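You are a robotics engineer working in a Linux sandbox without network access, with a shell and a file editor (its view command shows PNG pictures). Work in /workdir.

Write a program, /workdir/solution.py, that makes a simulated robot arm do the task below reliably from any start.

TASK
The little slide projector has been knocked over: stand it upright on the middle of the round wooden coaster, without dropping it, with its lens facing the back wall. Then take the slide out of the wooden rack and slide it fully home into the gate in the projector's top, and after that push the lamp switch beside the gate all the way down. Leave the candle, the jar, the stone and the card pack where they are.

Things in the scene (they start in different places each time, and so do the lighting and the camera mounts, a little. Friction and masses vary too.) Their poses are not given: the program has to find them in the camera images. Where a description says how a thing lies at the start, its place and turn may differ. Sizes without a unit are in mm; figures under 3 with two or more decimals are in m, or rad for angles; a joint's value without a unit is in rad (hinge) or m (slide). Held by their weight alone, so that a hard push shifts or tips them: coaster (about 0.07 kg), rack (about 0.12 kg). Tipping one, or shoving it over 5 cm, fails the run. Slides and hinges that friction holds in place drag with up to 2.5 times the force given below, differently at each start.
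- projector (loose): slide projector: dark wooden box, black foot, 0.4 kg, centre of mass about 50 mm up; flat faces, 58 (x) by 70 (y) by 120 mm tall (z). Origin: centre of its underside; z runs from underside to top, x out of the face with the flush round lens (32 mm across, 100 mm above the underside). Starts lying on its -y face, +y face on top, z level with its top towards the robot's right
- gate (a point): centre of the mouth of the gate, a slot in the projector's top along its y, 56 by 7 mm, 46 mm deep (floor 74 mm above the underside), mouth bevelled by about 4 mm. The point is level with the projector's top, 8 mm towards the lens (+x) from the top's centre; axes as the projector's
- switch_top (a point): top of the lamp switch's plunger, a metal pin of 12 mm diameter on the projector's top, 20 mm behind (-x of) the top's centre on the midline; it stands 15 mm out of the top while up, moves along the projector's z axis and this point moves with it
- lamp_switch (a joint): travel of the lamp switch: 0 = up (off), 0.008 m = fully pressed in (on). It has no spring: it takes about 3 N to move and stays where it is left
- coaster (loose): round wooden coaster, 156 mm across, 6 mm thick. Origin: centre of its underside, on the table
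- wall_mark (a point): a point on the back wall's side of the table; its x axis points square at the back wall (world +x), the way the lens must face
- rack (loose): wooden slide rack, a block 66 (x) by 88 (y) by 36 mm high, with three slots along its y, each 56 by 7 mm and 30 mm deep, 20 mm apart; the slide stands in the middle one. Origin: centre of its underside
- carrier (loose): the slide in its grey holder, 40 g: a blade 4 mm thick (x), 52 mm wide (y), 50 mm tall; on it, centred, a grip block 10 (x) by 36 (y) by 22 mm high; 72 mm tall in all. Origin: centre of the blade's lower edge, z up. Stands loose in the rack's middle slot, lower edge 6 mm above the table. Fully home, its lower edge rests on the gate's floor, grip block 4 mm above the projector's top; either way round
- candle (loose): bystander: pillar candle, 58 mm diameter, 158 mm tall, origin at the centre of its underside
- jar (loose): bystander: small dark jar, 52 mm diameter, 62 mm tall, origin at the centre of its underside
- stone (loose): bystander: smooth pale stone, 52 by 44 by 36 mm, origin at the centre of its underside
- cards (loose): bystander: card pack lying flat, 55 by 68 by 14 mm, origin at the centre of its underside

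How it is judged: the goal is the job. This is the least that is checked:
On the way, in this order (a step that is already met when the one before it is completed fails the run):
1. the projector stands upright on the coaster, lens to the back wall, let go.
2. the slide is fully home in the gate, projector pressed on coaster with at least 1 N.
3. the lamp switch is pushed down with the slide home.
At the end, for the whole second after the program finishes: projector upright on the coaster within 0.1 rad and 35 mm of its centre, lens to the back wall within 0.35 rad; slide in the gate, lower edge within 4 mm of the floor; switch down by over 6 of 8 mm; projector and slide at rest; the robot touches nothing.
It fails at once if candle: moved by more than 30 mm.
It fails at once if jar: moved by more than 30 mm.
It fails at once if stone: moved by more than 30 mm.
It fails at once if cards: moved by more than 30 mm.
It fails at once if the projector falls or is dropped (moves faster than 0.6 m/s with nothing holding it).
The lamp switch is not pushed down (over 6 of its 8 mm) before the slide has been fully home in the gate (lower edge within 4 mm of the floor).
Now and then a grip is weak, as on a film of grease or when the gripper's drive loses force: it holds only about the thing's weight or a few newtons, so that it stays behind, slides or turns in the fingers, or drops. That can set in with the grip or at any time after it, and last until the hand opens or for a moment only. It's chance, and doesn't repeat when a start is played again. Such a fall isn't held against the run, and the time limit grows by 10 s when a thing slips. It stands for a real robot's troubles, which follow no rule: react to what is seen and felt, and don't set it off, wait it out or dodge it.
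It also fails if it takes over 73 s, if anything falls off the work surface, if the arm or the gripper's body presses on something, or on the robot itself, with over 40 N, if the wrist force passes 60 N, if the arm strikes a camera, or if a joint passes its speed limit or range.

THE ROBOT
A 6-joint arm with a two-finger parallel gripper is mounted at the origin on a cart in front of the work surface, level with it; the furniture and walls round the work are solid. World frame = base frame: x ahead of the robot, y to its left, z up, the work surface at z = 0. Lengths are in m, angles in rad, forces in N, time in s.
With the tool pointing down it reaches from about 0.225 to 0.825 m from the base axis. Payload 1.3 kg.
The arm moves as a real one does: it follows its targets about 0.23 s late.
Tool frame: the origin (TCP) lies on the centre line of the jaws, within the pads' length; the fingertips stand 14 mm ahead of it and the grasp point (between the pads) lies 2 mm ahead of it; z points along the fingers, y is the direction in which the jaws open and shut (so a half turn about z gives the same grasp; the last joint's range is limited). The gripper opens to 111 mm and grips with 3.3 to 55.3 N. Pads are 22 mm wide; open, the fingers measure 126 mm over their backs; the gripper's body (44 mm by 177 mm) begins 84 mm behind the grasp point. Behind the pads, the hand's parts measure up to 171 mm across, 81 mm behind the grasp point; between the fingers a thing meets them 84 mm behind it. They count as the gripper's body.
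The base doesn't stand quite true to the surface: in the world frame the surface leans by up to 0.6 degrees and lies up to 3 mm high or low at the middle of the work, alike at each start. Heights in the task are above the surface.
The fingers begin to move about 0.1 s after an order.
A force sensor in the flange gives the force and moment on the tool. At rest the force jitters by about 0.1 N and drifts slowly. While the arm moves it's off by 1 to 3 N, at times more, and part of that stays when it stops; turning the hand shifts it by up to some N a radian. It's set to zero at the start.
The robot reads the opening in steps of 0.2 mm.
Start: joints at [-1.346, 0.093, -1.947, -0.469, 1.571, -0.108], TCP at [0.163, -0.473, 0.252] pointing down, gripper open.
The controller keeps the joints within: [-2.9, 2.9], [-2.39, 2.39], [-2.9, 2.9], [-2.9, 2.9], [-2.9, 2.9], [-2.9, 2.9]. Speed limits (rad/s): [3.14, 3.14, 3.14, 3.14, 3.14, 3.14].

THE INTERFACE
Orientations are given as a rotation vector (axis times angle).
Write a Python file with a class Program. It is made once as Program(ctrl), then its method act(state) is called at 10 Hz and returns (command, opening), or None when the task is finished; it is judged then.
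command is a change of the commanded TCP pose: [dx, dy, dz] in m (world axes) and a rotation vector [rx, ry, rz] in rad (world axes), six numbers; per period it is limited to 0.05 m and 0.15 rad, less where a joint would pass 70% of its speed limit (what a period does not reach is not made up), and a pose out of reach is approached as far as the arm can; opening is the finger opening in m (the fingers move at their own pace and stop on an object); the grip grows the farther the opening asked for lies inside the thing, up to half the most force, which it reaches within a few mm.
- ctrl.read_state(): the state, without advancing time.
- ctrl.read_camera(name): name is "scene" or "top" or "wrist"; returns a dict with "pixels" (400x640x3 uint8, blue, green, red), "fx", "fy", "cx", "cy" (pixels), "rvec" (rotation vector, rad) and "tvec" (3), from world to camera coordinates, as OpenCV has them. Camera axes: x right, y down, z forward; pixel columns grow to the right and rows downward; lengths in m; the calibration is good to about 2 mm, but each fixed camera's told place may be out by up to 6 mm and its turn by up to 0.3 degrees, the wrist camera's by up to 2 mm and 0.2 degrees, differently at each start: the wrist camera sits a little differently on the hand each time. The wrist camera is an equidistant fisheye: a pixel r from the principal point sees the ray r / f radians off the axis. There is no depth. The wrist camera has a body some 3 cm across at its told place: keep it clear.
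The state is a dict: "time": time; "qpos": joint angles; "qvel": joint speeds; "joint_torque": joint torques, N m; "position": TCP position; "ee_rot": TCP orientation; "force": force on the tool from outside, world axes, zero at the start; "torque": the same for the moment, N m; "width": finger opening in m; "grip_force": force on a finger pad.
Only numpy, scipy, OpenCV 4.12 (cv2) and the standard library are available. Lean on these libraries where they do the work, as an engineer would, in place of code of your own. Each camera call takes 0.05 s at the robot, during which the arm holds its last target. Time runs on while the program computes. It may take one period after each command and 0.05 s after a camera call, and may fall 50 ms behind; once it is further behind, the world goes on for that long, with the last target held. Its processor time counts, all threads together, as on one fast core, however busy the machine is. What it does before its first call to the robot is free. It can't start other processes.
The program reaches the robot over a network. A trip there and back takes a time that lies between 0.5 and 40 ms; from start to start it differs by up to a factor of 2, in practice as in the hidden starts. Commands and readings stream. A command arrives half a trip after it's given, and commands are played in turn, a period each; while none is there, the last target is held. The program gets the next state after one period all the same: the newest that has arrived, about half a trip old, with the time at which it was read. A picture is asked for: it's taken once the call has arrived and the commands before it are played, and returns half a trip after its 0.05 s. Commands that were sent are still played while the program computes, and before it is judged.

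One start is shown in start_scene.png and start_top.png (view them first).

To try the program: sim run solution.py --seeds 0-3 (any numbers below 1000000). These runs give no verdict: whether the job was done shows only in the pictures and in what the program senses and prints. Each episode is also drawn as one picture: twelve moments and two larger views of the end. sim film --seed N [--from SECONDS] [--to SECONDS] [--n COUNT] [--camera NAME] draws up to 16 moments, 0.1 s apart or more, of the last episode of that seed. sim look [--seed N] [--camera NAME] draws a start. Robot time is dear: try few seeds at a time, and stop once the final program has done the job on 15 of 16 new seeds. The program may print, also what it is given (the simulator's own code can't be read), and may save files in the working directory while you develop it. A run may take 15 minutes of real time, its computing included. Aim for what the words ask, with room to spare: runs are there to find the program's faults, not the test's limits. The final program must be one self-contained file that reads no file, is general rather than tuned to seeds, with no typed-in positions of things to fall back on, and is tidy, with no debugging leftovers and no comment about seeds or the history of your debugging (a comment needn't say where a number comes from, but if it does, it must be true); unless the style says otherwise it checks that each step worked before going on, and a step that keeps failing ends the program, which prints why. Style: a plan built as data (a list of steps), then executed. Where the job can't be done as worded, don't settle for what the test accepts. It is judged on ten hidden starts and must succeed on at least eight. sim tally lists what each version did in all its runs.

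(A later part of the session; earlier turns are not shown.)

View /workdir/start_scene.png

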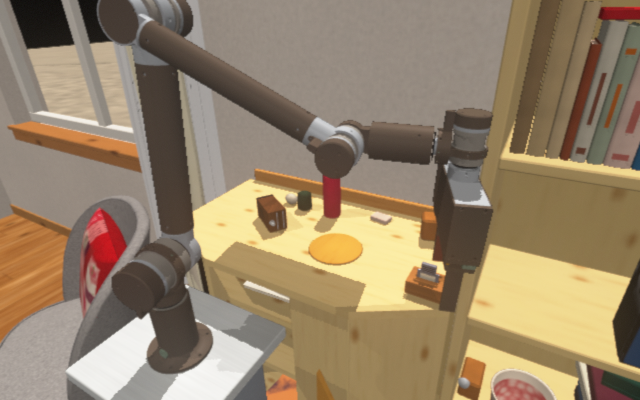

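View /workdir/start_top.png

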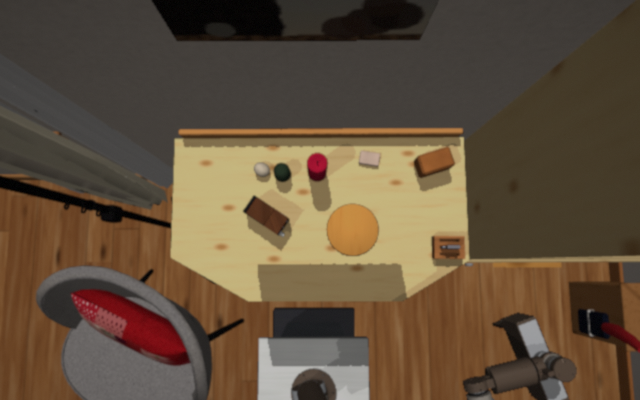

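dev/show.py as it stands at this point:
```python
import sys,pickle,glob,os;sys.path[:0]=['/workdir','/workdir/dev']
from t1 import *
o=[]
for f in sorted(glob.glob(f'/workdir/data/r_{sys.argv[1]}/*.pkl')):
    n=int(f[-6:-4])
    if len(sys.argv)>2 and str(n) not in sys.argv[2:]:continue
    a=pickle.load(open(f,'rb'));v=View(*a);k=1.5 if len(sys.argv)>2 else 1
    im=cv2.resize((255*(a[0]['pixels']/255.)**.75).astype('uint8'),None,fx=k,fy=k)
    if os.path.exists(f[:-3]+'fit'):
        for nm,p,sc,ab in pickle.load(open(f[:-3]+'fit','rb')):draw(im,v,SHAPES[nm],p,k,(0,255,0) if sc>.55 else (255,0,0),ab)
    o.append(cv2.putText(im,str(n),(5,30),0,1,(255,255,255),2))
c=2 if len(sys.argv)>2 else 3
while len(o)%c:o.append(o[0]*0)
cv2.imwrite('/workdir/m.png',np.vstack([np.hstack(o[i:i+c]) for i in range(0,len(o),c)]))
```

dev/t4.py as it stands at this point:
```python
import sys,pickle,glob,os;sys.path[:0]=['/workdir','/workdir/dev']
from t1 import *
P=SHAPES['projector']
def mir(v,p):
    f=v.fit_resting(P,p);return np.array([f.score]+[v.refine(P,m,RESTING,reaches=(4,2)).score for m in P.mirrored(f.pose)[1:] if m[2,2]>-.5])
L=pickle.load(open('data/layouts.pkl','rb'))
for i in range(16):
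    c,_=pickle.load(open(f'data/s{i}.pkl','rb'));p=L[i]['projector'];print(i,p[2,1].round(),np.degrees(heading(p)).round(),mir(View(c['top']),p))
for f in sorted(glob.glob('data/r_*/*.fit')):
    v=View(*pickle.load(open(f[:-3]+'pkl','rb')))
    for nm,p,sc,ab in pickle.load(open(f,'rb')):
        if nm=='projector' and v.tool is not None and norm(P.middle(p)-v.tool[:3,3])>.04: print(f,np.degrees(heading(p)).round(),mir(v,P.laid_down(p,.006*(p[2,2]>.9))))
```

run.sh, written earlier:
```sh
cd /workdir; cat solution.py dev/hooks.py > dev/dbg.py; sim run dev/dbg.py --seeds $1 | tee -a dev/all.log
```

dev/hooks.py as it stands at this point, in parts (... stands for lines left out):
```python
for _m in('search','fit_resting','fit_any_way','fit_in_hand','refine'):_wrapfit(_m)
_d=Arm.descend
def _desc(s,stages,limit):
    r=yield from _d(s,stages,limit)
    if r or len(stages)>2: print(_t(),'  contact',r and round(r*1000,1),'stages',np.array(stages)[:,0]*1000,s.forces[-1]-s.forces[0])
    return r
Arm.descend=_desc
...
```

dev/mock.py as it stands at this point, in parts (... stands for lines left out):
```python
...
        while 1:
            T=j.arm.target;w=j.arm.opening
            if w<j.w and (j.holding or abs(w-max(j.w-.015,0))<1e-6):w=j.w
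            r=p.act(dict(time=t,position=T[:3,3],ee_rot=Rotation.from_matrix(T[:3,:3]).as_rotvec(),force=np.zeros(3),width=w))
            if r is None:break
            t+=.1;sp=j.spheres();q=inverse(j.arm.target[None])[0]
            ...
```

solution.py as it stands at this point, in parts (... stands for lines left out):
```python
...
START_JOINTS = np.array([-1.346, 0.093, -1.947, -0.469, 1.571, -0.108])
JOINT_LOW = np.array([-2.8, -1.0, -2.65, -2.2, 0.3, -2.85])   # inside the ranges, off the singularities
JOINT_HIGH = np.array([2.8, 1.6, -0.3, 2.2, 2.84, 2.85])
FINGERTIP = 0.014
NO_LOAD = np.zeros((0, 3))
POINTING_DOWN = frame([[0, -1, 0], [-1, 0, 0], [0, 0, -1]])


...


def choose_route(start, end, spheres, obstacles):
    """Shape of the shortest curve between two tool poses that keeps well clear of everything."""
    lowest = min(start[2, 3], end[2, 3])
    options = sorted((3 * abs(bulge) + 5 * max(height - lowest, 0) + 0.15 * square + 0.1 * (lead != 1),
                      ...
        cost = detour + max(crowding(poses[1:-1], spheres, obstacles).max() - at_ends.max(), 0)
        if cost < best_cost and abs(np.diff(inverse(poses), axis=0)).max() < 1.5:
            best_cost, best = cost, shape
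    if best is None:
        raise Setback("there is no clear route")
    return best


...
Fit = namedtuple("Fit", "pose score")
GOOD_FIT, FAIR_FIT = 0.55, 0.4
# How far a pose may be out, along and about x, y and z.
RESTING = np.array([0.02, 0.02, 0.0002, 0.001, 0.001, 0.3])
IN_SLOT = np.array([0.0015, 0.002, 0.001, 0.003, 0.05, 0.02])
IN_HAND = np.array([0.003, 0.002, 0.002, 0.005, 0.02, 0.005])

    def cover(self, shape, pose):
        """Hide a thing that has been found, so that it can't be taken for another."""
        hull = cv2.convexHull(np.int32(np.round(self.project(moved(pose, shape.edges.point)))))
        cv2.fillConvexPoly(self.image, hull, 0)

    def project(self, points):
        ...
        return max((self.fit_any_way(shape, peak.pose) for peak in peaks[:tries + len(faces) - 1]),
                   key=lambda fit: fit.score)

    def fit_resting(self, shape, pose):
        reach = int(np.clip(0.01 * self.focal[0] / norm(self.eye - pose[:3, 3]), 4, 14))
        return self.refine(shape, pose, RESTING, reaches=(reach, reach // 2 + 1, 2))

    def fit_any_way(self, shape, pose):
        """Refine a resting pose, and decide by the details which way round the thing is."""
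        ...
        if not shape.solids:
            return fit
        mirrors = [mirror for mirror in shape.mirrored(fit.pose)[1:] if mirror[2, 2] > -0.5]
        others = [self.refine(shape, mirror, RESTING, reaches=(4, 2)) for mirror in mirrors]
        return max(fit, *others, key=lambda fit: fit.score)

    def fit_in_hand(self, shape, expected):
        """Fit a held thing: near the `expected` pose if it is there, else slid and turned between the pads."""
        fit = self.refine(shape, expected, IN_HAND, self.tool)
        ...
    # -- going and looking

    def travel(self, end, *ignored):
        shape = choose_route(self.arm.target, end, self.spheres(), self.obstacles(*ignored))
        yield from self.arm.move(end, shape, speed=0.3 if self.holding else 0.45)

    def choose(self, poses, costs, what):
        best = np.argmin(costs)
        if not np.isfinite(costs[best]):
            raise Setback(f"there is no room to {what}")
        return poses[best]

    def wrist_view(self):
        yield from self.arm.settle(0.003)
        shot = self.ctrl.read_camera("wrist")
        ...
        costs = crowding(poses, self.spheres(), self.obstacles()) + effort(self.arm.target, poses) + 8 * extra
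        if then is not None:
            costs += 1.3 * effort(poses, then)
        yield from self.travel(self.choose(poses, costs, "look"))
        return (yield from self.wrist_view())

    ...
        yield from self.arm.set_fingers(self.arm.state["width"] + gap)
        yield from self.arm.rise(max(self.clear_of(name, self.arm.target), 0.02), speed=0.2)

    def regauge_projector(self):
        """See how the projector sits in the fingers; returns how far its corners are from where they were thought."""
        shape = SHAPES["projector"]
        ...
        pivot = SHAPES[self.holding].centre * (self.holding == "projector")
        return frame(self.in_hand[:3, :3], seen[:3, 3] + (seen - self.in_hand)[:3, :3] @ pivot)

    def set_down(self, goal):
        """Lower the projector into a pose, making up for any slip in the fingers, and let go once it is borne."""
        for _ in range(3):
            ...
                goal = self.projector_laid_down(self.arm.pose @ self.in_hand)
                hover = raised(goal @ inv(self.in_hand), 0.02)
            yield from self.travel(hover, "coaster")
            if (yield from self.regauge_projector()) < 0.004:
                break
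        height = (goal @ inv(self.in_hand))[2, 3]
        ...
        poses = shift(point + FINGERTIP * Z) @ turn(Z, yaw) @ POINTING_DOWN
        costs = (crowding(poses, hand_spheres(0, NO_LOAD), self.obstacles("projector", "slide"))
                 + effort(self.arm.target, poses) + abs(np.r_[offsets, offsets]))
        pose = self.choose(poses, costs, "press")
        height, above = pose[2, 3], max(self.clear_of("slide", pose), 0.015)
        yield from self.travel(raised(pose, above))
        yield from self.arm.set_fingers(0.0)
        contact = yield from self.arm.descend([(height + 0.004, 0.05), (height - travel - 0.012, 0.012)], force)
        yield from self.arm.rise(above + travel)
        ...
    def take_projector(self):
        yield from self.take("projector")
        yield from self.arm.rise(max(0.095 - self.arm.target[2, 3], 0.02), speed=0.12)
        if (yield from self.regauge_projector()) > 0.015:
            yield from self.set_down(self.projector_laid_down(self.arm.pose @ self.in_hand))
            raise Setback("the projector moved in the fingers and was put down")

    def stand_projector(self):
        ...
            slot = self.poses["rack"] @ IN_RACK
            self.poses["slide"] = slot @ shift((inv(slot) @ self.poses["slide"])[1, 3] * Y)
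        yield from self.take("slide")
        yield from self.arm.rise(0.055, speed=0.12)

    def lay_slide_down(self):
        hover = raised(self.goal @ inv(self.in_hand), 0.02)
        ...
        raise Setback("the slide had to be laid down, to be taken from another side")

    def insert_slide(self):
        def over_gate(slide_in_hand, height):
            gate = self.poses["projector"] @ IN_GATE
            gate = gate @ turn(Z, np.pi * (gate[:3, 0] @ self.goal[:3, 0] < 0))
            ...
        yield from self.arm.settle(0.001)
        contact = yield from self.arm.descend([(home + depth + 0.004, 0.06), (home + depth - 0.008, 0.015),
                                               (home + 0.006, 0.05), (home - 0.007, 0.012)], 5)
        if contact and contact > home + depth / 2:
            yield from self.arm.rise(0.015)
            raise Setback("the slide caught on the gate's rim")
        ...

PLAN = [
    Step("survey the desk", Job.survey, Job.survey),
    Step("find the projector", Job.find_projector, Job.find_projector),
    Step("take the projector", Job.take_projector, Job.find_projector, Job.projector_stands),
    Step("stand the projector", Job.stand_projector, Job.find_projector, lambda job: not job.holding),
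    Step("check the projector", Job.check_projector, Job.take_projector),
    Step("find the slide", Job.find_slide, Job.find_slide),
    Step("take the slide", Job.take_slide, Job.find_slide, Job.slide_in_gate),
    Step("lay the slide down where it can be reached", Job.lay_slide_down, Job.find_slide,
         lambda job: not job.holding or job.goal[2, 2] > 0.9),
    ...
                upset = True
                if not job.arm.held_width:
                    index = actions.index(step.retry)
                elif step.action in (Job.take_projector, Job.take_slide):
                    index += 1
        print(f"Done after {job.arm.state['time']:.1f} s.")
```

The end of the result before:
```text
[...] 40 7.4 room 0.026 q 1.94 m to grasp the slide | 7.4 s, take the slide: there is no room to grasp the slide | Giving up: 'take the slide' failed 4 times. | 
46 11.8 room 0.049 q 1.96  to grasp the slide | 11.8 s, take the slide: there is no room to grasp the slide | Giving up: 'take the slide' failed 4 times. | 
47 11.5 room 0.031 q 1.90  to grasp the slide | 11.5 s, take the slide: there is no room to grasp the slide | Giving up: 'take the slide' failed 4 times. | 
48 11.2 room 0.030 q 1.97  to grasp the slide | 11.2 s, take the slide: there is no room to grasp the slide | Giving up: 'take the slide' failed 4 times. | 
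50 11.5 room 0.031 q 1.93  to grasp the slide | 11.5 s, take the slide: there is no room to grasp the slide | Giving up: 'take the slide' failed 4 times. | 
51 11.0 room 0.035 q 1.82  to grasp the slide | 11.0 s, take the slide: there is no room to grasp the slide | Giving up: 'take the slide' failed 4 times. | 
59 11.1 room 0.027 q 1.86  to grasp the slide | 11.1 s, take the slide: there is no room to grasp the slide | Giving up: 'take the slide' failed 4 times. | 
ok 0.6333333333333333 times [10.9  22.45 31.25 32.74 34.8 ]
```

```bash
cd /workdir; cat > dev/m4.py <<'E'
import sys;sys.path.insert(0,'/workdir/dev')
from mock import *
o=S.choose_route
def cr(a,b,sp,ob):
    try:return o(a,b,sp,ob)
    except Setback:
        P=curve(a,b,np.linspace(0,1,12),-.07,.32);r=(distances(moved(P,sp[:,:3]),ob)-sp[:,3:]).min(1)
        sys.stderr.write(f"{np.c_[P[:,:3,3],inverse(P),crowding(P,sp,ob),r.min(1),r.argmin(1)]}\n");raise SystemExit
S.choose_route=cr
run((7,'proj'))
E
python3 dev/m4.py; bash dev/run.sh 2-5
```

```text
seed 2: ran (48.13 s, 0.49 s of it while the program computed)
  peaks (forces smoothed over 0.04 s; joint_speed as a share of its limit): {'wrist_N': 14.03, 'joint_speed': 0.51}
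  printed:
      0.0 survey the desk
    ID d6b21
      0.0 find the projector
      2.5   v1 fit_an projector 0.63 [499.5 190.2  36.3] yaw -27.5 tilt 89.8
      2.5 take the projector
      7.8   v2 hand projector 0.88 [ 0.   0.1 -1.4] [-0.2 -0.1 -0.2]
      7.8 stand the projector
     11.3   v3 hand projector 0.74 [0.6 0.8 0.2] [-0.2 -0.  -0.2]
     13.0   contact 92.7 stages [99.2 82.2] [-1.4  0.9  7.4]
     14.2 check the projector
     15.6   v4 fit_an projector 0.87 [626.4 -38.7   9. ] yaw 178.9 tilt 0.4
     15.6   v4 fit_re coaster 0.95 [625.6 -43.8   2.9] yaw 6.8 tilt 0.4
    15.6 s, check the projector: the projector does not yet stand on the coaster's middle, facing the wall
     15.6 take the projector
     19.6   v5 hand projector 0.82 [ 0.3  1.2 -0.7] [ 0.4 -0.1  0. ]
     19.6 stand the projector
     22.9   v6 hand projector 0.82 [0.1 0.8 0.3] [ 0.4 -0.1 -0. ]
     24.5   contact 74.4 stages [79.8 62.8] [-2.3 -0.1  8.7]
     25.7 check the projector
     26.4   v7 fit_an projector 0.89 [626.7 -45.3   9.1] yaw 0.2 tilt 0.4
     26.4   v7 fit_re coaster 0.94 [623.1 -40.8   2.8] yaw 13.0 tilt 0.4
     26.4 find the slide
     27.8   v8 fit_re rack 0.96 [ 466.3 -228.2    3.8] yaw 10.0 tilt 0.4
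     27.8   v8 refine slide 0.98 [ 466.7 -228.2    9.5] yaw 9.8 tilt 0.6
     27.8 take the slide
     30.8 insert the slide
     32.6   v9 fit_re projector 0.89 [627.3 -44.6   9.1] yaw -0.1 tilt 0.4
     32.6   v9 hand slide 0.85 [-0.3  2.7  0.9] [-0.1 -0.1 -0. ]
     35.2   contact 194.8 stages [198.7 186.7 154.7 141.7] [-1.2  1.7  5.3]
    35.5 s, insert the slide: the slide caught on the gate's rim
     35.8 insert the slide
     36.4   v10 fit_re projector 0.89 [624.1 -44.2   9. ] yaw 0.1 tilt 0.4
     36.4   v10 hand slide 0.79 [-0.4  2.  -0.9] [ 0.3 -0.1 -0. ]
     40.8   contact 149.4 stages [200.4 188.4 156.4 143.4] [-2.9 -0.1  7.5]
     41.5 check the slide
     42.1   v11 fit_re projector 0.88 [623.5 -44.8   9. ] yaw -0.3 tilt 0.4
     42.1   v11 refine slide 0.91 [632.3 -45.3  82.9] yaw -0.2 tilt 2.9
     42.1 press the switch
     45.7   contact 149.6 stages [162. 138.] [-1.4 -0.5  4.3]
     46.1 check the result
     46.7   v12 fit_re projector 0.85 [623.9 -43.6   9. ] yaw -0.5 tilt 0.4
     46.7   v12 refine slide 0.76 [631.2 -43.9  83.1] yaw -0.5 tilt 3.1
    Done after 46.7 s.
seed 3: ran (37.63 s, 0.63 s of it while the program computed)
  peaks (forces smoothed over 0.04 s; joint_speed as a share of its limit): {'wrist_N': 16.9, 'joint_speed': 0.46}
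  printed:
      0.0 survey the desk
    ID 3d4d3
      0.0 find the projector
      2.5   v1 fit_an projector 0.72 [481.8 161.3  36.5] yaw 2.1 tilt 89.7
      2.5 take the projector
      7.3   v2 hand projector 0.84 [-0.3 -0.3  0.7] [-0.2 -0.1 -0.2]
      7.3 stand the projector
      9.4   v3 hand projector 0.79 [0.6 1.2 0.4] [-0.1 -0.1 -0.1]
     10.9   contact 72.5 stages [77.7 60.7] [-1.3  0.5  6. ]
     12.2 check the projector
     15.2   v4 fit_an projector 0.87 [ 476.3 -172.7    9.5] yaw -0.1 tilt 0.4
     15.2   v4 fit_re coaster 0.94 [ 475.5 -175.4    3.4] yaw 5.7 tilt 0.4
     15.2 find the slide
     17.3   v5 fit_re rack 0.96 [ 507.6 -361.4    4.7] yaw -1.9 tilt 0.4
     17.3   v5 refine slide 0.98 [ 507.3 -361.5   10.7] yaw -1.9 tilt 0.4
     17.3 take the slide
     21.0   GRIP FORCE 10.396416932344437 0.009882
     21.8 insert the slide
     23.4   v6 fit_re projector 0.88 [ 476.3 -172.4    9.5] yaw 0.0 tilt 0.4
     23.4   v6 hand slide 0.80 [ 0.7 -1.2 -1.2] [-0.5  0.1  0. ]
     27.6   contact None stages [201.1 189.1 157.1 144.1] [ 0.4 -0.3 -0.5]
     28.3 check the slide
     29.0   v7 fit_re projector 0.82 [ 475.9 -172.4    9.5] yaw -0.1 tilt 0.4
     29.0   v7 refine slide 0.74 [ 482.9 -172.9   83.5] yaw -0.0 tilt 0.5
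     29.0 push the slide home
     31.6   contact 169.4 stages [179.5 159.5] [-1.   0.5  6.8]
     31.9 press the switch
     35.1   contact 150.1 stages [162.4 138.4] [-5.5  1.9  9.2]
     35.5 check the result
     36.3   v8 fit_re projector 0.87 [ 477.4 -173.2    9.5] yaw 0.1 tilt 0.4
     36.3   v8 refine slide 0.96 [ 485.5 -173.1   83.7] yaw -0.3 tilt 0.4
    Done after 36.3 s.
seed 4: ran (49.95 s, 0.62 s of it while the program computed)
  peaks (forces smoothed over 0.04 s; joint_speed as a share of its limit): {'wrist_N': 12.93, 'joint_speed': 0.54}
  printed:
      0.0 survey the desk
    ID 71721
      0.0 find the projector
      2.7   v1 fit_an projector 0.80 [621.4 227.9  36.4] yaw -25.4 tilt 89.8
      2.7 take the projector
      7.5   v2 hand projector 0.82 [ 0.4 -1.8 -1.1] [ 0.1  0.1 -0. ]
      7.5 stand the projector
     11.2   v3 hand projector 0.69 [ 0.2 -0.1  0.2] [ 0.1 -0.  -0.1]
     12.9   contact 74.0 stages [80. 63.] [-1.9  0.2  9. ]
     14.1 check the projector
     15.7   v4 fit_an projector 0.86 [ 598.6 -164.2    9.7] yaw 178.9 tilt 0.4
     15.7   v4 fit_re coaster 0.90 [ 596.6 -168.1    3.5] yaw -1.9 tilt 0.4
    15.7 s, check the projector: the projector does not yet stand on the coaster's middle, facing the wall
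     15.7 take the projector
     19.5   v5 hand projector 0.70 [ 0.5  0.6 -2.3] [0.2 0.  0.1]
     19.5 stand the projector
     22.7   v6 hand projector 0.71 [-0.1  0.6  0.4] [ 0.2 -0.   0. ]
     24.4   contact 75.0 stages [81.9 64.9] [-2.7  0.9  9.9]
     25.6 check the projector
     28.6   v7 fit_an projector 0.86 [ 598.5 -168.9    9.7] yaw 0.8 tilt 0.4
     28.6   v7 fit_re coaster 0.85 [ 596.6 -168.2    3.5] yaw -9.0 tilt 0.4
     28.6 find the slide
     30.0   v8 fit_re rack 0.94 [ 450.7 -354.9    4.4] yaw 12.8 tilt 0.4
     30.0   v8 refine slide 0.96 [ 449.1 -354.9   10.2] yaw 12.7 tilt 1.4
     30.0 take the slide
     33.0 insert the slide
     34.7   v9 fit_re projector 0.85 [ 598.6 -168.8    9.7] yaw 0.9 tilt 0.4
     34.7   v9 hand slide 0.84 [ -1.2  -3.1 -12.7] [ 2.7  0.1 -0. ]
     39.5   contact None stages [212.7 200.7 168.7 155.7] [ 0.3 -0.1 -0.1]
     40.2 check the slide
     40.8   v10 fit_re projector 0.80 [ 599.7 -168.3    9.7] yaw 1.7 tilt 0.4
     40.8   v10 refine slide 0.61 [ 608.4 -168.9   83.8] yaw 1.5 tilt 3.4
     40.8 push the slide home
     43.8   contact 169.6 stages [179.7 159.7] [-0.   0.2  4.4]
     44.1 press the switch
     47.4   contact 150.4 stages [162.6 138.6] [-4.5  1.4  7.1]
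     47.8 check the result
     48.6   v11 fit_re projector 0.86 [ 600.2 -168.9    9.7] yaw 2.0 tilt 0.4
     48.6   v11 refine slide 0.93 [ 608.1 -169.8   83.7] yaw 1.8 tilt 0.3
    Done after 48.6 s.
seed 5: ran (39.38 s, 0.28 s of it while the program computed)
  peaks (forces smoothed over 0.04 s; joint_speed as a share of its limit): {'wrist_N': 12.98, 'joint_speed': 0.42}
  printed:
      0.0 survey the desk
    ID 0f68d
      0.0 find the projector
      2.8   v1 fit_an projector 0.76 [490.1 326.4  35.5] yaw -9.6 tilt 89.7
      2.8 take the projector
      7.3   v2 hand projector 0.85 [-0.6 -3.7  0. ] [-0.8 -0.  -0.1]
      7.3 stand the projector
     10.0   v3 hand projector 0.78 [ 0.5 -0.2 -0.1] [-1.  -0.1 -0.1]
     11.6   contact 74.6 stages [79.5 62.5] [-0.7  0.5  4.2]
     12.9 check the projector
     14.7   v4 fit_an projector 0.88 [ 579.5 -187.8    9.8] yaw -1.2 tilt 0.4
     14.7   v4 fit_re coaster 0.89 [ 579.9 -194.6    3.8] yaw -17.3 tilt 0.4
     14.7 find the slide
     16.0   v5 fit_re rack 0.99 [ 400.5 -257.2    3.7] yaw 9.5 tilt 0.4
     16.0   v5 refine slide 0.98 [ 400.7 -257.5    9.6] yaw 9.5 tilt 0.4
     16.0 take the slide
     18.3   GRIP FORCE 3.6779585480690002 0.010065000000000001
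    19.0 s, take the slide: it slipped out of the fingers
     19.9 find the slide
     20.9   v6 fit_re rack 0.99 [ 398.2 -257.2    3.6] yaw 9.4 tilt 0.4
     20.9   v6 refine slide 0.98 [ 397.8 -257.2    9.5] yaw 9.5 tilt 1.1
     20.9 take the slide
     23.8   GRIP FORCE 8.741210997104645 0.009882
     23.9 insert the slide
     25.6   v7 fit_re projector 0.89 [ 578.5 -186.9    9.8] yaw -1.1 tilt 0.4
     25.6   v7 hand slide 0.80 [-1.2 -0.2 -0.5] [-0.4 -0.1 -0. ]
     29.3   contact 154.4 stages [200.7 188.7 156.7 143.7] [-2.3  0.8  7.4]
     30.0 check the slide
     30.7   v8 fit_re projector 0.88 [ 579.7 -187.8    9.8] yaw -1.6 tilt 0.4
     30.7   v8 refine slide 0.83 [ 588.3 -186.2   83.8] yaw -1.0 tilt 3.0
     30.7 push the slide home
     33.4   contact 169.6 stages [179.8 159.8] [-0.6  0.1  5.7]
     33.7 press the switch
     36.9   contact 150.5 stages [162.7 138.7] [-3.2  1.1  5.7]
     37.3 check the result
     38.0   v9 fit_re projector 0.84 [ 581.1 -188.6    9.8] yaw -1.6 tilt 0.4
     38.0   v9 refine slide 0.87 [ 588.  -187.    83.8] yaw -1.6 tilt 3.5
    Done after 38.0 s.
seed 2 drawn, picture: /workdir/pics/film_25_2.png
seed 3 drawn, picture: /workdir/pics/film_25_3.png
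seed 4 drawn, picture: /workdir/pics/film_25_4.png
seed 5 drawn, picture: /workdir/pics/film_25_5.png
4 run
[[ 0.163 -0.473  0.252 -1.346  0.093 -1.947 -0.469  1.571 -0.108  0.     0.107  3.   ]
 [ 0.164 -0.404  0.269 -1.31  -0.084 -2.07  -0.415  1.571  0.197  0.     0.116  3.   ]
 [ 0.167 -0.335  0.282 -1.251 -0.262 -2.167 -0.334  1.571  0.523  0.     0.141  3.   ]
 [ 0.175 -0.266  0.291 -1.159 -0.434 -2.237 -0.233  1.571  0.883  0.     0.136  5.   ]
 [ 0.186 -0.197  0.295 -1.016 -0.587 -2.285 -0.127  1.571  1.295  0.     0.099  5.   ]
 [ 0.2   -0.128  0.295 -0.8   -0.698 -2.317 -0.048  1.571  1.78   0.     0.07   5.   ]
 [ 0.218 -0.06   0.289 -0.508 -0.738 -2.342 -0.033  1.571  2.339  0.     0.08   5.   ]
 [ 0.239  0.009  0.277 -0.188 -0.688 -2.367 -0.108  1.571  2.927    inf  0.114  5.   ]
 [ 0.263  0.078  0.259  0.091 -0.55  -2.381 -0.26   1.571 -2.808  0.692  0.113  5.   ]
 [ 0.292  0.147  0.235  0.301 -0.347 -2.369 -0.451  1.571 -2.33   0.     0.129  5.   ]
 [ 0.323  0.216  0.204  0.45  -0.11  -2.316 -0.635  1.571 -1.913  0.     0.119  7.   ]
 [ 0.358  0.285  0.166  0.554  0.137 -2.213 -0.779  1.571 -1.541  0.     0.081  7.   ]]
```

```bash
cd /workdir; python3 dev/show.py d6b21 1 3 9 10; cp m.png m2.png; python3 dev/show.py 71721 3 5 9 10;  python3 -c "
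import cv2,numpy as np;cv2.imwrite('m.png',np.vstack([cv2.imread('m2.png'),cv2.imread('m.png')]))"; sim film --seed 2 --from 33.8 --to 35.8 --n 12 --camera wrist
```

View /workdir/m.png

View /workdir/pics/part_2_0.png

```text
picture: /workdir/pics/part_1_2.png
```

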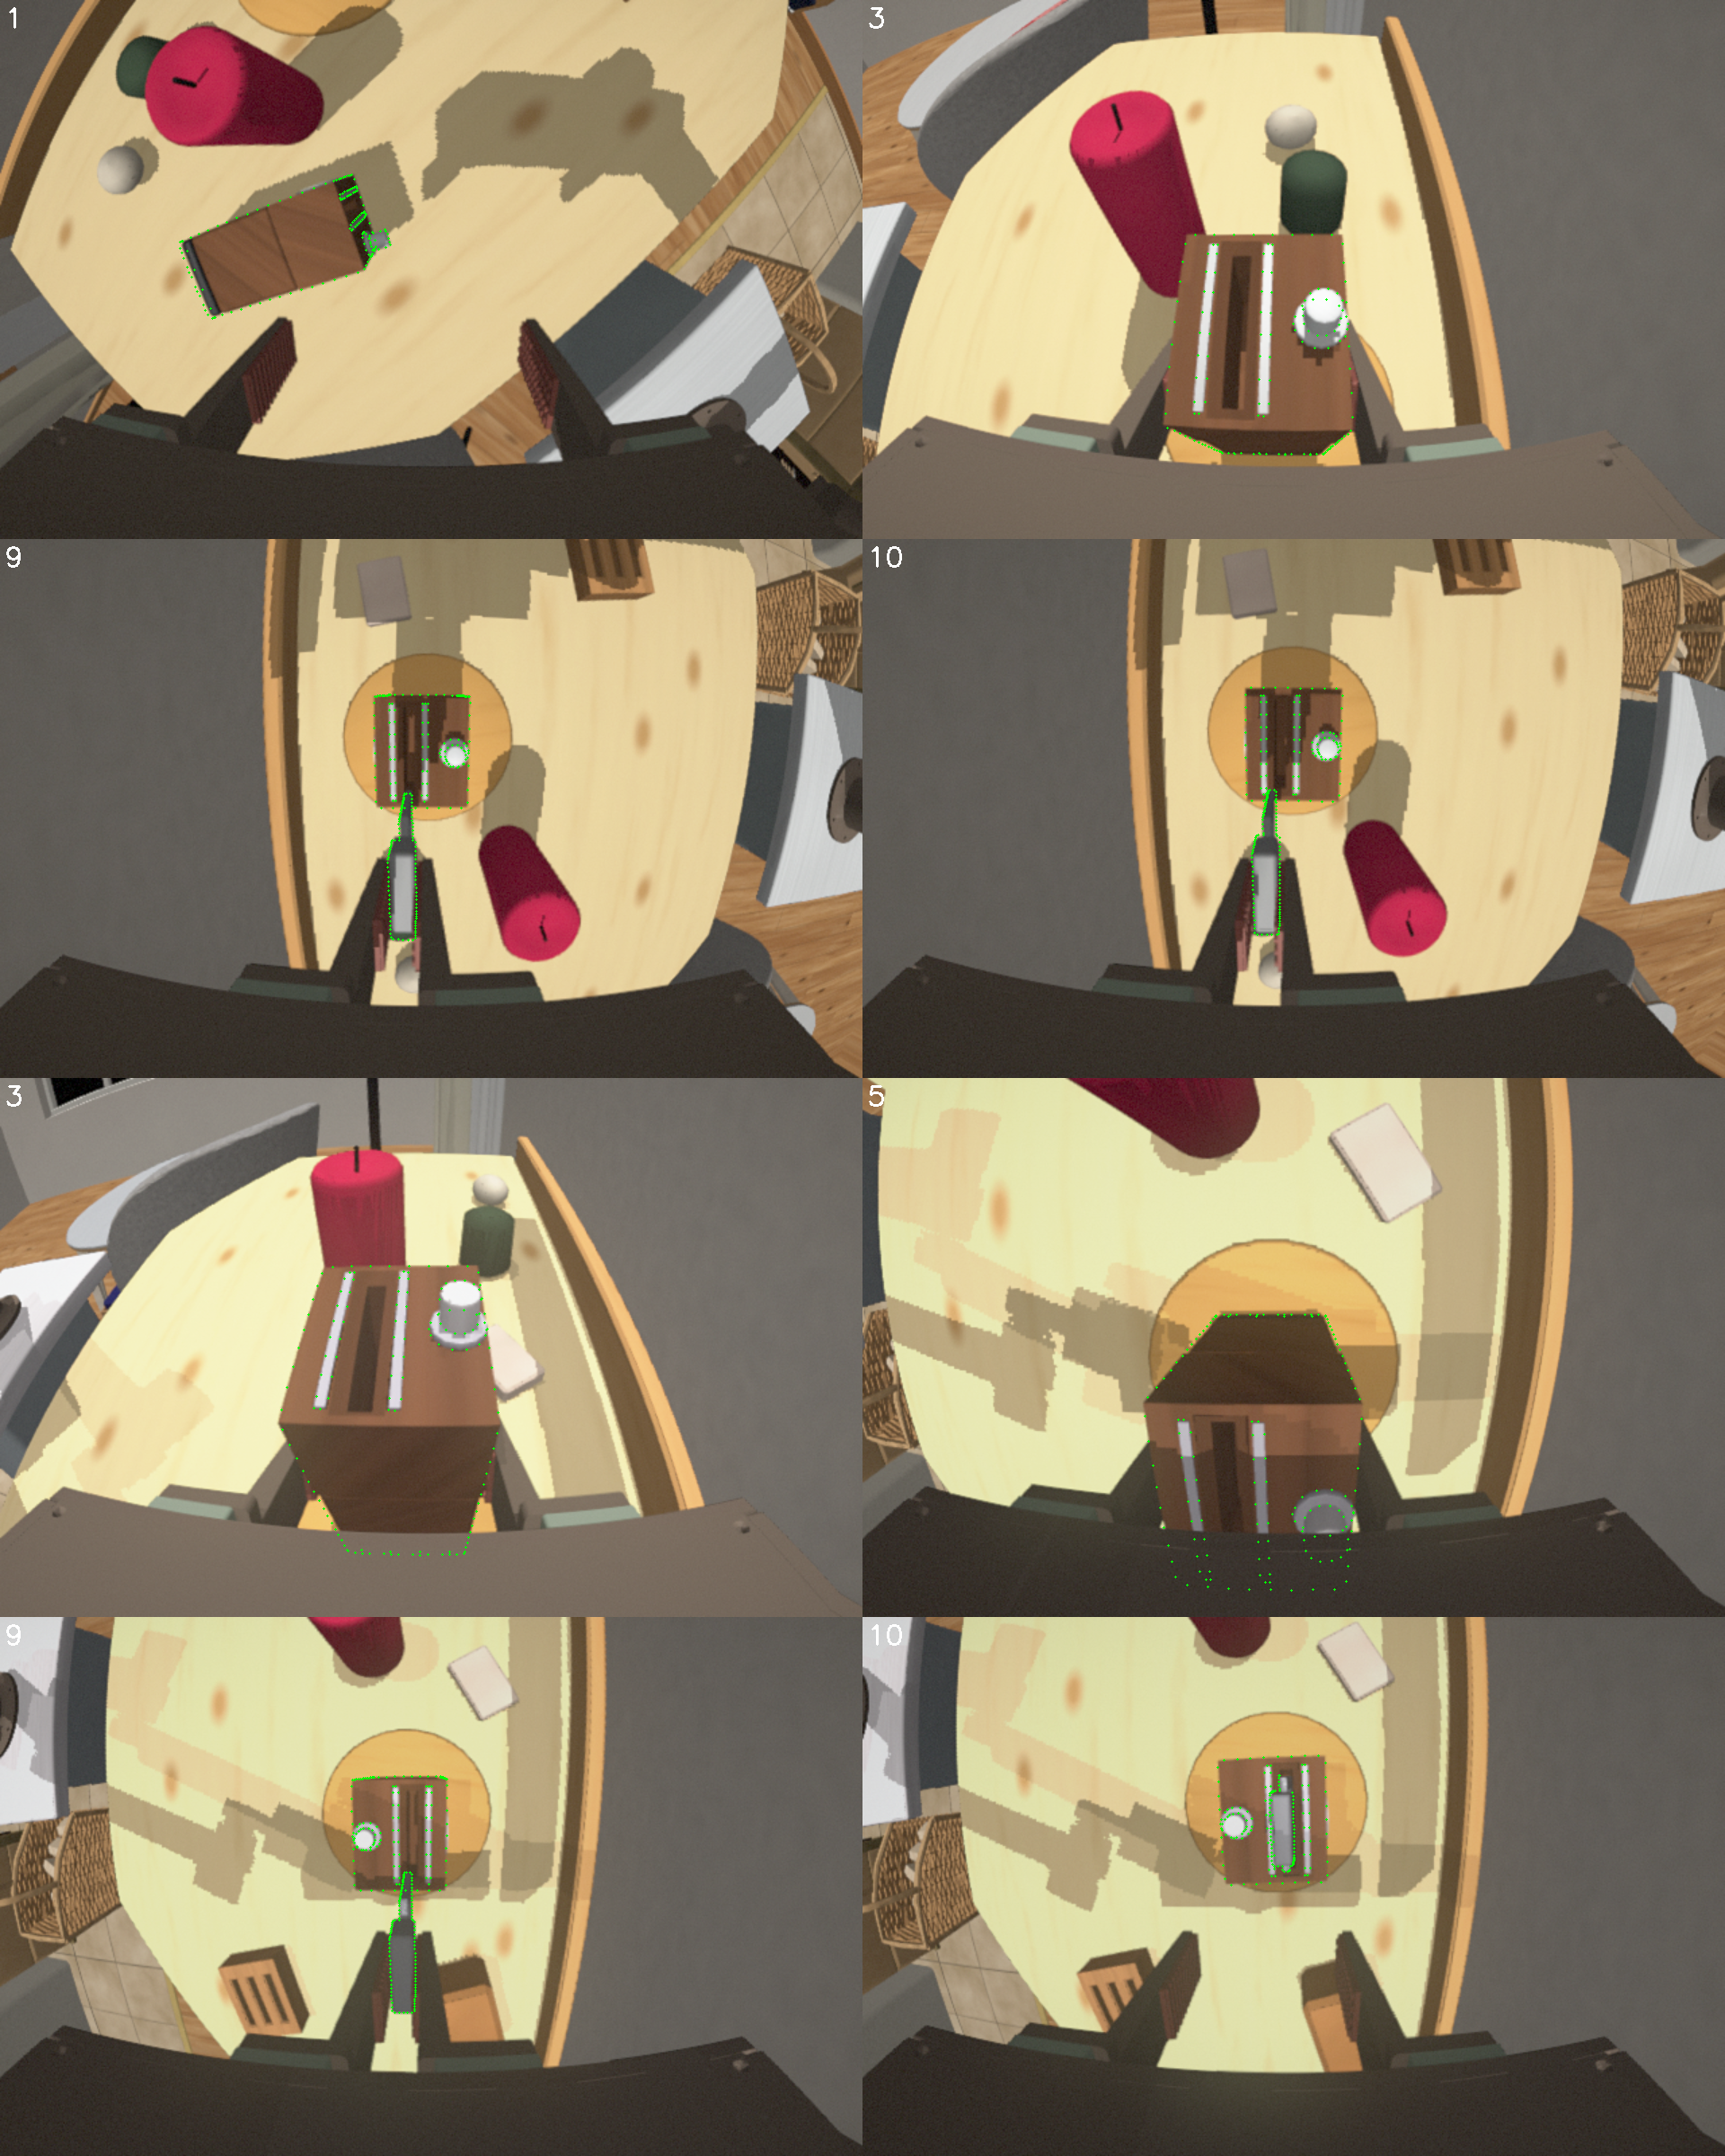

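```text
The path /workdir/pics/part_2_0.png does not exist. Please provide a valid path.
```

View /workdir/pics/part_1_2.png

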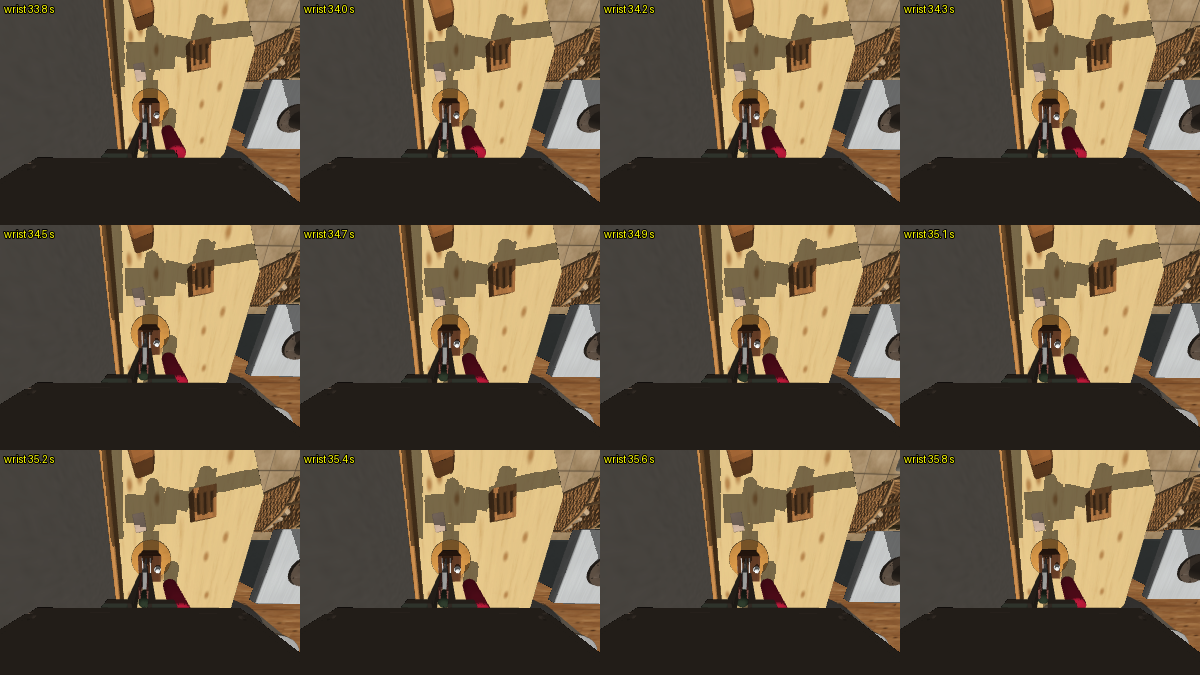

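```bash
cd /workdir; python3 - <<'E'
s=open('solution.py').read()
def rep(a,b):
    global s
    assert s.count(a)==1,(s.count(a),a); s=s.replace(a,b)
def between(a,b,new):
    global s
    i=s.index(a);j=s.index(b,i);s=s[:i]+new+s[j:]
rep("RESTING = np.array([0.02, 0.02, 0.0002,","RESTING = np.array([0.02, 0.02, 0.001,")
rep('''        return self.refine(shape, pose, RESTING, reaches=(reach, reach // 2 + 1, 2))
''','''        fit = self.refine(shape, pose, RESTING, reaches=(reach, reach // 2 + 1, 2))
        # The height it rests at is better known than the camera's, so that part of the fit is dropped.
        return Fit(raised(fit.pose, pose[2, 3] - fit.pose[2, 3]), fit.score)
''')
rep("others = [self.refine(shape, mirror, RESTING, reaches=(4, 2)) for mirror in mirrors]","others = [self.fit_resting(shape, mirror, 0.004) for mirror in mirrors]")
rep("def fit_resting(self, shape, pose):","def fit_resting(self, shape, pose, within=0.01):")
rep("np.clip(0.01 * self.focal[0]","np.clip(within * self.focal[0]")
between("    def choose(self, poses","    def wrist_view",'''    def travel_to_best(self, poses, costs, purpose):
        """Go to the cheapest of the poses to which there is a route, and return it."""
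        for index in np.argsort(costs)[:min(np.isfinite(costs).sum(), 12)]:
            shape = choose_route(self.arm.target, poses[index], self.spheres(), self.obstacles())
            if shape:
                yield from self.arm.move(poses[index], shape)
                return poses[index]
        raise Setback(f"there is no room to {purpose}")

''')
rep('''    if best is None:
        raise Setback("there is no clear route")
''','')
rep("that keeps well clear of everything.","that keeps well clear of everything, or None.")
rep('''self.obstacles(*ignored))
        yield from self.arm.move(''','''self.obstacles(*ignored))
        if not shape:
            raise Setback("there is no clear route")
        yield from self.arm.move(''')
rep('''yield from self.travel(self.choose(poses, costs, "look"))''','''yield from self.travel_to_best(poses, costs, "look")''')
between("        pose = self.choose(poses, costs, \"press\")","        yield from self.arm.set_fingers(0.0)",'''        height, above = poses[0, 2, 3], max(self.clear_of("slide", poses[0]), 0.015)
        yield from self.travel_to_best(raised(poses, above), costs, "press")
''')
between("    def regauge_projector","    def set_down",'''    def regauge(self, view):
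        """See how the held thing sits in the fingers; returns how far its corners are from where they were thought."""
        shape, before = SHAPES[self.holding], self.in_hand
        fit = view.fit_in_hand(shape, view.tool @ before)
        if fit.score > GOOD_FIT:
            self.in_hand = seen = inv(view.tool) @ fit.pose
            if norm(rotvec_between(seen, before)) < 0.04:    # no more than the camera's noise
                self.in_hand = frame(before[:3, :3], seen[:3, 3] + (seen - before)[:3, :3] @ shape.centre / 2)
        return norm(moved(self.in_hand, shape.hull) - moved(before, shape.hull), axis=1).max()

    def grip_is_weak(self, tolerance):
        view = yield from self.wrist_view()
        return self.regauge(view) > tolerance or self.arm.state["grip_force"] < FIRM_GRIP

''')
rep("if (yield from self.regauge_projector()) < 0.004:","if self.regauge((yield from self.wrist_view())) < 0.004:")
rep("if (yield from self.regauge_projector()) > 0.015:","if (yield from self.grip_is_weak(0.011)):")
rep("the projector moved in the fingers and was put down","the grip gave, so the projector was put down")
rep("FINGERTIP = 0.014\n","FINGERTIP = 0.014\nFIRM_GRIP = 15.0    # a sound grip presses with about 27 N\n")
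rep('''        yield from self.arm.rise(0.055, speed=0.12)
''','''        origin, height = self.poses["slide"], self.arm.target[2, 3]
        yield from self.arm.rise(0.036, speed=0.12)
        if (yield from self.grip_is_weak(0.007)):
            yield from self.arm.descend([(height + 0.002, 0.04)], 3)
            yield from self.let_go(0.015)
            self.poses["slide"] = origin
            raise Setback("the grip gave, so the slide was put back")
        yield from self.arm.rise(0.02)
''')
between("        def over_gate(","        if contact and contact >",'''        def tool_at_home():
            gate = self.poses["projector"] @ IN_GATE
            return gate @ turn(Z, np.pi * (gate[:3, 0] @ self.goal[:3, 0] < 0)) @ inv(self.in_hand)

        depth = PROJECTOR_TOP - GATE_FLOOR
        yield from self.travel(raised(tool_at_home(), depth + 0.025))
        # Slide and gate are measured in one picture, so the camera's mounting error drops out.
        view = yield from self.wrist_view()
        self.regauge(view)
        view.cover(SHAPES["slide"], view.tool @ self.in_hand)
        self.update(view, "projector")
        yield from self.arm.move(raised(tool_at_home(), depth + 0.008), speed=0.06)
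        home = tool_at_home()[2, 3]
        contact = yield from self.arm.descend([(home + depth - 0.008, 0.015), (home + 0.006, 0.05),
                                               (home - 0.007, 0.012)], 5)
''')
rep('''        hull = cv2.convexHull(np.int32(np.round(self.project(moved(pose, shape.edges.point)))))
        cv2.fillConvexPoly(self.image, hull, 0)''','''        hull = cv2.convexHull(np.int32(np.round(self.project(moved(pose, shape.edges.point)))))
        cv2.fillConvexPoly(self.image, hull, 0)''')
rep("Job.find_projector, Job.projector_stands),","Job.find_projector,\n         lambda job: job.holding or job.projector_stands()),")
rep("Job.take_slide, Job.find_slide, Job.slide_in_gate),","Job.take_slide, Job.find_slide, lambda job: job.holding or job.slide_in_gate()),")
rep('''                elif step.action in (Job.take_projector, Job.take_slide):
                    index += 1
''','')
open('solution.py','w').write(s)
h=open('dev/hooks.py').read()
h=h.replace("    r=yield from _d(s,stages,limit)\n","""    line=s.target.copy();_S['tr']=[]
    r=yield from _d(s,stages,limit)
    if limit==5:
        tr=[(p[2,3]*1000,*((p@_S['job'].in_hand)-(line@_S['job'].in_hand))[:2,3]*1000,*f) for p,f in _S['tr']];tr=np.array(tr);tr[:,3:]-=tr[0,3:]
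        print('      err x',tr[::2,1]);print('      err y',tr[::2,2]);print('      z    ',tr[::2,0].round());print('      fz   ',tr[::2,5])
""").replace("    _u(s,st)\n","    _u(s,st);_S.setdefault('tr',[]).append((s.pose,st['force']))\n")
open('dev/hooks.py','w').write(h)
m=open('dev/mock.py').read().replace("force=np.zeros(3),","force=np.zeros(3),grip_force=27,").replace("    def fit_in_hand","    def cover(s,*a):pass\n    def fit_in_hand");open('dev/mock.py','w').write(m)
E
export OMP_NUM_THREADS=1; python3 dev/mock.py 0 12 proj; python3 dev/t4.py | tail -22; bash dev/run.sh 6-9
```

```text
ok 1.0 times [27.24  28.5   29.675 37.43  40.   ]
data/r_3d4d3/04.fit -0.0 [0.867 0.246]
data/r_3d4d3/06.fit 0.0 [0.876 0.268]
data/r_3d4d3/07.fit -0.0 [0.82  0.272]
data/r_3d4d3/08.fit 0.0 [0.875 0.183]
data/r_71721/01.fit -25.0 [0.778 0.568 0.568 0.517]
data/r_71721/04.fit 179.0 [0.856 0.284]
data/r_71721/07.fit 1.0 [0.857 0.234]
data/r_71721/09.fit 1.0 [0.849 0.231]
data/r_71721/10.fit 2.0 [0.799 0.273]
data/r_71721/11.fit 2.0 [0.862 0.158]
data/r_c74d2/01.fit 32.0 [0.769 0.561 0.563 0.669]
data/r_c74d2/04.fit -0.0 [0.852 0.236]
data/r_c74d2/06.fit -0.0 [0.822 0.216]
data/r_c74d2/07.fit -0.0 [0.774 0.174]
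data/r_c74d2/08.fit -0.0 [0.767 0.156]
data/r_d6b21/01.fit -28.0 [0.694 0.608 0.608 0.561]
data/r_d6b21/04.fit 179.0 [0.874 0.291]
data/r_d6b21/07.fit 0.0 [0.891 0.261]
data/r_d6b21/09.fit -0.0 [0.89  0.253]
data/r_d6b21/10.fit 0.0 [0.893 0.262]
data/r_d6b21/11.fit -0.0 [0.882 0.339]
data/r_d6b21/12.fit -0.0 [0.844 0.171]
seed 6: ran (32.75 s, 0.49 s of it while the program computed)
  peaks (forces smoothed over 0.04 s; joint_speed as a share of its limit): {'wrist_N': 13.09, 'joint_speed': 0.44}
  printed:
      0.0 survey the desk
    ID 145d6
      0.0 find the projector
      2.4   v1 fit_an projector 0.81 [508.6 150.4  36.6] yaw -22.4 tilt 89.7
      2.4 take the projector
      7.7   v2 hand projector 0.86 [-0.1  0.1  0.8] [-0.2 -0.  -0.1]
      7.7 stand the projector
      9.7   v3 hand projector 0.85 [-0.5  2.  -0.2] [ 0.2 -0.  -0.1]
     11.3   contact 71.8 stages [77.3 60.3] [-1.2 -0.1  6.8]
     12.6 check the projector
     13.8   v4 fit_an projector 0.87 [615.7  34.8   8.6] yaw -0.2 tilt 0.4
     13.8   v4 fit_re coaster 0.93 [612.6  32.4   2.8] yaw 0.9 tilt 0.4
     13.8 find the slide
     15.7   v5 fit_re rack 0.98 [ 388.6 -375.8    4.5] yaw 148.1 tilt 0.4
     15.7   v5 refine slide 0.99 [ 388.4 -375.6   10.4] yaw 148.1 tilt 0.2
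     15.7 take the slide
     18.9   v6 hand slide 0.91 [ 0.2 -1.  -0.5] [ 0.4  0.1 -0. ]
     19.2 insert the slide
     21.6   v7 hand slide 0.90 [ 0.4 -0.2 -0.8] [-0.3  0.1  0.1]
     21.6   v7 fit_re projector 0.78 [616.1  35.5   8.6] yaw -0.0 tilt 0.4
          err x [ 1.2  0.7  0.5  0.  -0.1 -0.2 -0.2 -0.1  0.  -0.1 -0.1 -0.2  0.1  0.1  0.1  1.1]
          err y [-0.5 -0.5 -0.6 -0.5 -0.1  0.5  0.6  0.6  0.6  0.6  0.6  0.6  0.7 -0.7 -1.8 -2.1]
          z     [209. 206. 205. 202. 199. 196. 193. 190. 184. 175. 165. 158. 155. 152. 150. 149.]
          fz    [0.  0.3 0.3 0.5 0.5 0.2 0.5 0.4 0.4 0.3 0.2 0.1 0.8 0.4 0.8 5.4]
     25.4   contact 149.0 stages [188.4 156.4 143.4] [-2.6  0.1  6.2]
     26.1 check the slide
     26.8   v8 fit_re projector 0.81 [616.5  34.7   8.6] yaw -0.6 tilt 0.4
     26.8   v8 refine slide 0.89 [623.   33.3  82.6] yaw -0.4 tilt 4.0
     26.8 press the switch
     30.2   contact 149.2 stages [161.5 137.5] [-4.1  0.2  6.6]
     30.6 check the result
     31.4   v9 fit_re projector 0.82 [617.9  34.6   8.6] yaw -0.6 tilt 0.4
     31.4   v9 refine slide 0.74 [625.4  33.7  82.6] yaw -0.4 tilt 3.3
    Done after 31.4 s.
seed 7: ran (31.74 s, 0.47 s of it while the program computed)
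  peaks (forces smoothed over 0.04 s; joint_speed as a share of its limit): {'wrist_N': 12.68, 'joint_speed': 0.47}
  printed:
      0.0 survey the desk
    ID d8afa
      0.0 find the projector
      2.7   v1 fit_an projector 0.78 [592.9 186.3  36.6] yaw -25.5 tilt 89.8
      2.7 take the projector
      8.1   v2 hand projector 0.86 [1.1 1.1 0.9] [ 0.5  0.  -0.1]
      8.1 stand the projector
     10.5   v3 hand projector 0.85 [-0.2  1.8 -0.2] [ 0.4  0.  -0.1]
     11.9   contact 92.1 stages [98.1 81.1] [-1.4  1.1  5.6]
     13.1 check the projector
     14.2   v4 fit_an projector 0.89 [574.6 -96.1   9.3] yaw -0.5 tilt 0.4
     14.2   v4 fit_re coaster 0.92 [573.4 -99.3   3.3] yaw -13.3 tilt 0.4
     14.2 find the slide
     15.6   v5 fit_re rack 0.97 [ 547.7 -263.4    4.2] yaw 168.5 tilt 0.4
     15.6   v5 refine slide 0.98 [ 547.5 -263.4   10. ] yaw 168.5 tilt 0.3
     15.6 take the slide
     18.7   v6 hand slide 0.98 [-0.9 -0.2 -0.6] [ 0.1  0.1 -0. ]
     19.0 insert the slide
     20.8   v7 hand slide 0.90 [ 0.4  0.2 -1. ] [-0.3  0.1  0. ]
     20.8   v7 fit_re projector 0.78 [575.2 -95.2   9.3] yaw -0.1 tilt 0.4
          err x [ 1.   0.5  0.4  0.  -0.1 -0.1 -0.1 -0.   0.1 -0.  -0.  -0.1  0.1  0.1 -0.1  0.8  2.2]
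          err y [-1.3 -0.5 -0.   0.2  0.2  0.2  0.2  0.2  0.2  0.2  0.2  0.2  0.2  0.2 -0.9 -1.6 -1.9]
          z     [210. 207. 206. 203. 200. 197. 194. 191. 185. 176. 166. 159. 156. 153. 151. 150. 150.]
          fz    [ 0.   0.1  0.5  0.   0.1  0.2 -0.3  0.4  0.  -0.3 -0.5 -0.  -0.6 -0.2  0.6  3.1  8.7]
     24.7   contact 149.6 stages [189.4 157.4 144.4] [-3.   0.4  8.7]
     25.4 check the slide
     26.1   v8 fit_re projector 0.86 [575.5 -96.3   9.3] yaw -0.4 tilt 0.4
     26.1   v8 refine slide 0.85 [583.6 -96.9  83.1] yaw -0.4 tilt 2.6
     26.1 press the switch
     29.3   contact 149.9 stages [162.2 138.2] [-3.3  0.9  6.1]
     29.7 check the result
     30.4   v9 fit_re projector 0.81 [576.  -96.5   9.3] yaw -0.9 tilt 0.4
     30.4   v9 refine slide 0.89 [582.8 -96.6  83.3] yaw -1.2 tilt 3.5
    Done after 30.4 s.
seed 8: ran (31.52 s, 0.64 s of it while the program computed)
  peaks (forces smoothed over 0.04 s; joint_speed as a share of its limit): {'wrist_N': 15.88, 'joint_speed': 0.4}
  printed:
      0.0 survey the desk
    ID 503ce
      0.0 find the projector
      2.9   v1 fit_an projector 0.82 [444.  318.4  35.5] yaw 28.1 tilt 89.6
      2.9 take the projector
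      7.5   v2 hand projector 0.83 [ 0.6 -0.5  1. ] [-0.2 -0.  -0.1]
      7.5 stand the projector
      9.8   v3 hand projector 0.84 [ 0.1  1.5 -0.1] [ 0.2 -0.1 -0.2]
     11.2   contact 69.8 stages [76.2 59.2] [-1.1  1.   7. ]
     12.5 check the projector
     13.8   v4 fit_an projector 0.88 [446.3  21.3   8.2] yaw -0.4 tilt 0.4
     13.8   v4 fit_re coaster 0.91 [449.6  18.1   2.3] yaw -7.8 tilt 0.4
     13.8 find the slide
     15.3   v5 fit_re rack 0.98 [ 474.4 -265.     4. ] yaw 170.9 tilt 0.4
     15.3   v5 refine slide 0.98 [ 474.7 -265.1    9.9] yaw 171.1 tilt 0.5
     15.3 take the slide
     18.4   v6 hand slide 0.89 [-1.  -0.7 -0.6] [ 0.2  0.1 -0.1]
     18.7 insert the slide
     20.5   v7 hand slide 0.70 [-0.4 -0.2 -1.2] [-0.3  0.  -0.1]
     20.5   v7 fit_re projector 0.77 [447.2  22.4   8.2] yaw 0.4 tilt 0.4
          err x [-0.3  0.1  0.2  0.1  0.  -0.  -0.   0.2 -0.  -0.1 -0.3 -0.   0.1  0.1  0.   2.2]
          err y [-0.7 -0.4  0.1  0.3  0.3  0.3  0.3  0.3  0.3  0.3  0.3 -0.4 -0.7 -0.7 -0.7 -0.7]
          z     [208. 205. 203. 201. 198. 195. 192. 188. 180. 170. 161. 156. 154. 151. 149. 149.]
          fz    [ 0.  -0.1  0.3  0.2  0.3 -0.2  0.2  0.5  0.2  0.1 -0.1  0.5  0.3  0.3  1.9  8.6]
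     24.5   contact 148.6 stages [188.5 156.5 143.5] [-2.   0.4  8.9]
     25.2 check the slide
     25.8   v8 fit_re projector 0.87 [447.5  21.3   8.2] yaw -0.3 tilt 0.4
     25.8   v8 refine slide 0.89 [456.   21.5  82.2] yaw -0.1 tilt 2.7
     25.8 press the switch
     29.0   contact 148.8 stages [161.2 137.2] [-3.9  0.3  8.9]
     29.4 check the result
     30.1   v9 fit_re projector 0.81 [450.3  21.1   8.2] yaw -0.7 tilt 0.4
     30.1   v9 refine slide 0.86 [457.3  21.3  82.2] yaw -0.8 tilt 3.1
    Done after 30.1 s.
seed 9: ran (35.59 s, 0.6 s of it while the program computed)
  peaks (forces smoothed over 0.04 s; joint_speed as a share of its limit): {'wrist_N': 14.49, 'joint_speed': 0.46}
  printed:
      0.0 survey the desk
    ID 1a709
      0.0 find the projector
      2.9   v1 fit_an projector 0.69 [566.3 192.5  36.5] yaw 6.1 tilt 89.6
      2.9 take the projector
      7.1   v2 hand projector 0.77 [-0.4 -0.4  0.3] [ 0.1 -0.1 -0.1]
      7.1 stand the projector
      9.4   v3 hand projector 0.76 [0.1 1.  0. ] [ 0.1 -0.1 -0.1]
     11.0   contact 42.8 stages [48.4 31.4] [-1.2  0.5  5.8]
     12.4 check the projector
     15.5   v4 fit_an projector 0.81 [539.9 -83.9   9.1] yaw -0.3 tilt 0.4
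     15.5   v4 fit_re coaster 0.91 [535.6 -87.6   3.3] yaw 3.0 tilt 0.4
     15.5 find the slide
     17.6   v5 fit_re rack 0.96 [ 529.9 -374.3    4.8] yaw 169.6 tilt 0.4
     17.6   v5 refine slide 0.97 [ 529.4 -374.    10.8] yaw 169.3 tilt 0.5
     17.6 take the slide
     22.3   v6 hand slide 0.82 [-1.  -0.5 -0.4] [-0.3  0.1  0. ]
     22.7 insert the slide
     24.4   v7 hand slide 0.80 [-0.2 -0.2 -0.7] [0.4 0.1 0. ]
     24.4   v7 fit_re projector 0.68 [539.5 -83.5   9.1] yaw -0.4 tilt 0.4
          err x [ 0.   0.2  0.3  0.1  0.1  0.   0.   0.   0.1 -0.  -0.  -0.1  0.1  0.1  0.1  1.5  3. ]
          err y [ 0.   0.1  0.1  0.1  0.1  0.1  0.1  0.1  0.1  0.1  0.2  0.2  0.1  0.1  0.1 -0.2 -0.6]
          z     [210. 206. 205. 202. 199. 196. 193. 190. 185. 175. 165. 158. 155. 153. 150. 149. 149.]
          fz    [0.  0.7 1.1 0.7 0.2 0.6 0.7 0.9 0.9 0.8 0.8 0.7 0.5 0.9 0.5 4.7 9.6]
     28.2   contact 149.4 stages [188.8 156.8 143.8] [-2.   0.6  5.9]
     28.9 check the slide
     29.5   v8 fit_re projector 0.76 [540.5 -83.9   9.1] yaw -0.2 tilt 0.4
     29.5   v8 refine slide 0.84 [551.  -83.6  83.3] yaw -0.3 tilt 6.2
     29.5 press the switch
     33.1   contact 149.7 stages [162. 138.] [-3.3  0.2  6.6]
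     33.5 check the result
     34.2   v9 fit_re projector 0.81 [542.1 -84.6   9.1] yaw -0.3 tilt 0.4
     34.2   v9 refine slide 0.89 [550.7 -84.3  82.9] yaw -0.4 tilt 0.4
    Done after 34.2 s.
seed 6 drawn, picture: /workdir/pics/film_29_6.png
seed 7 drawn, picture: /workdir/pics/film_29_7.png
seed 8 drawn, picture: /workdir/pics/film_29_8.png
seed 9 drawn, picture: /workdir/pics/film_29_9.png
4 run
```

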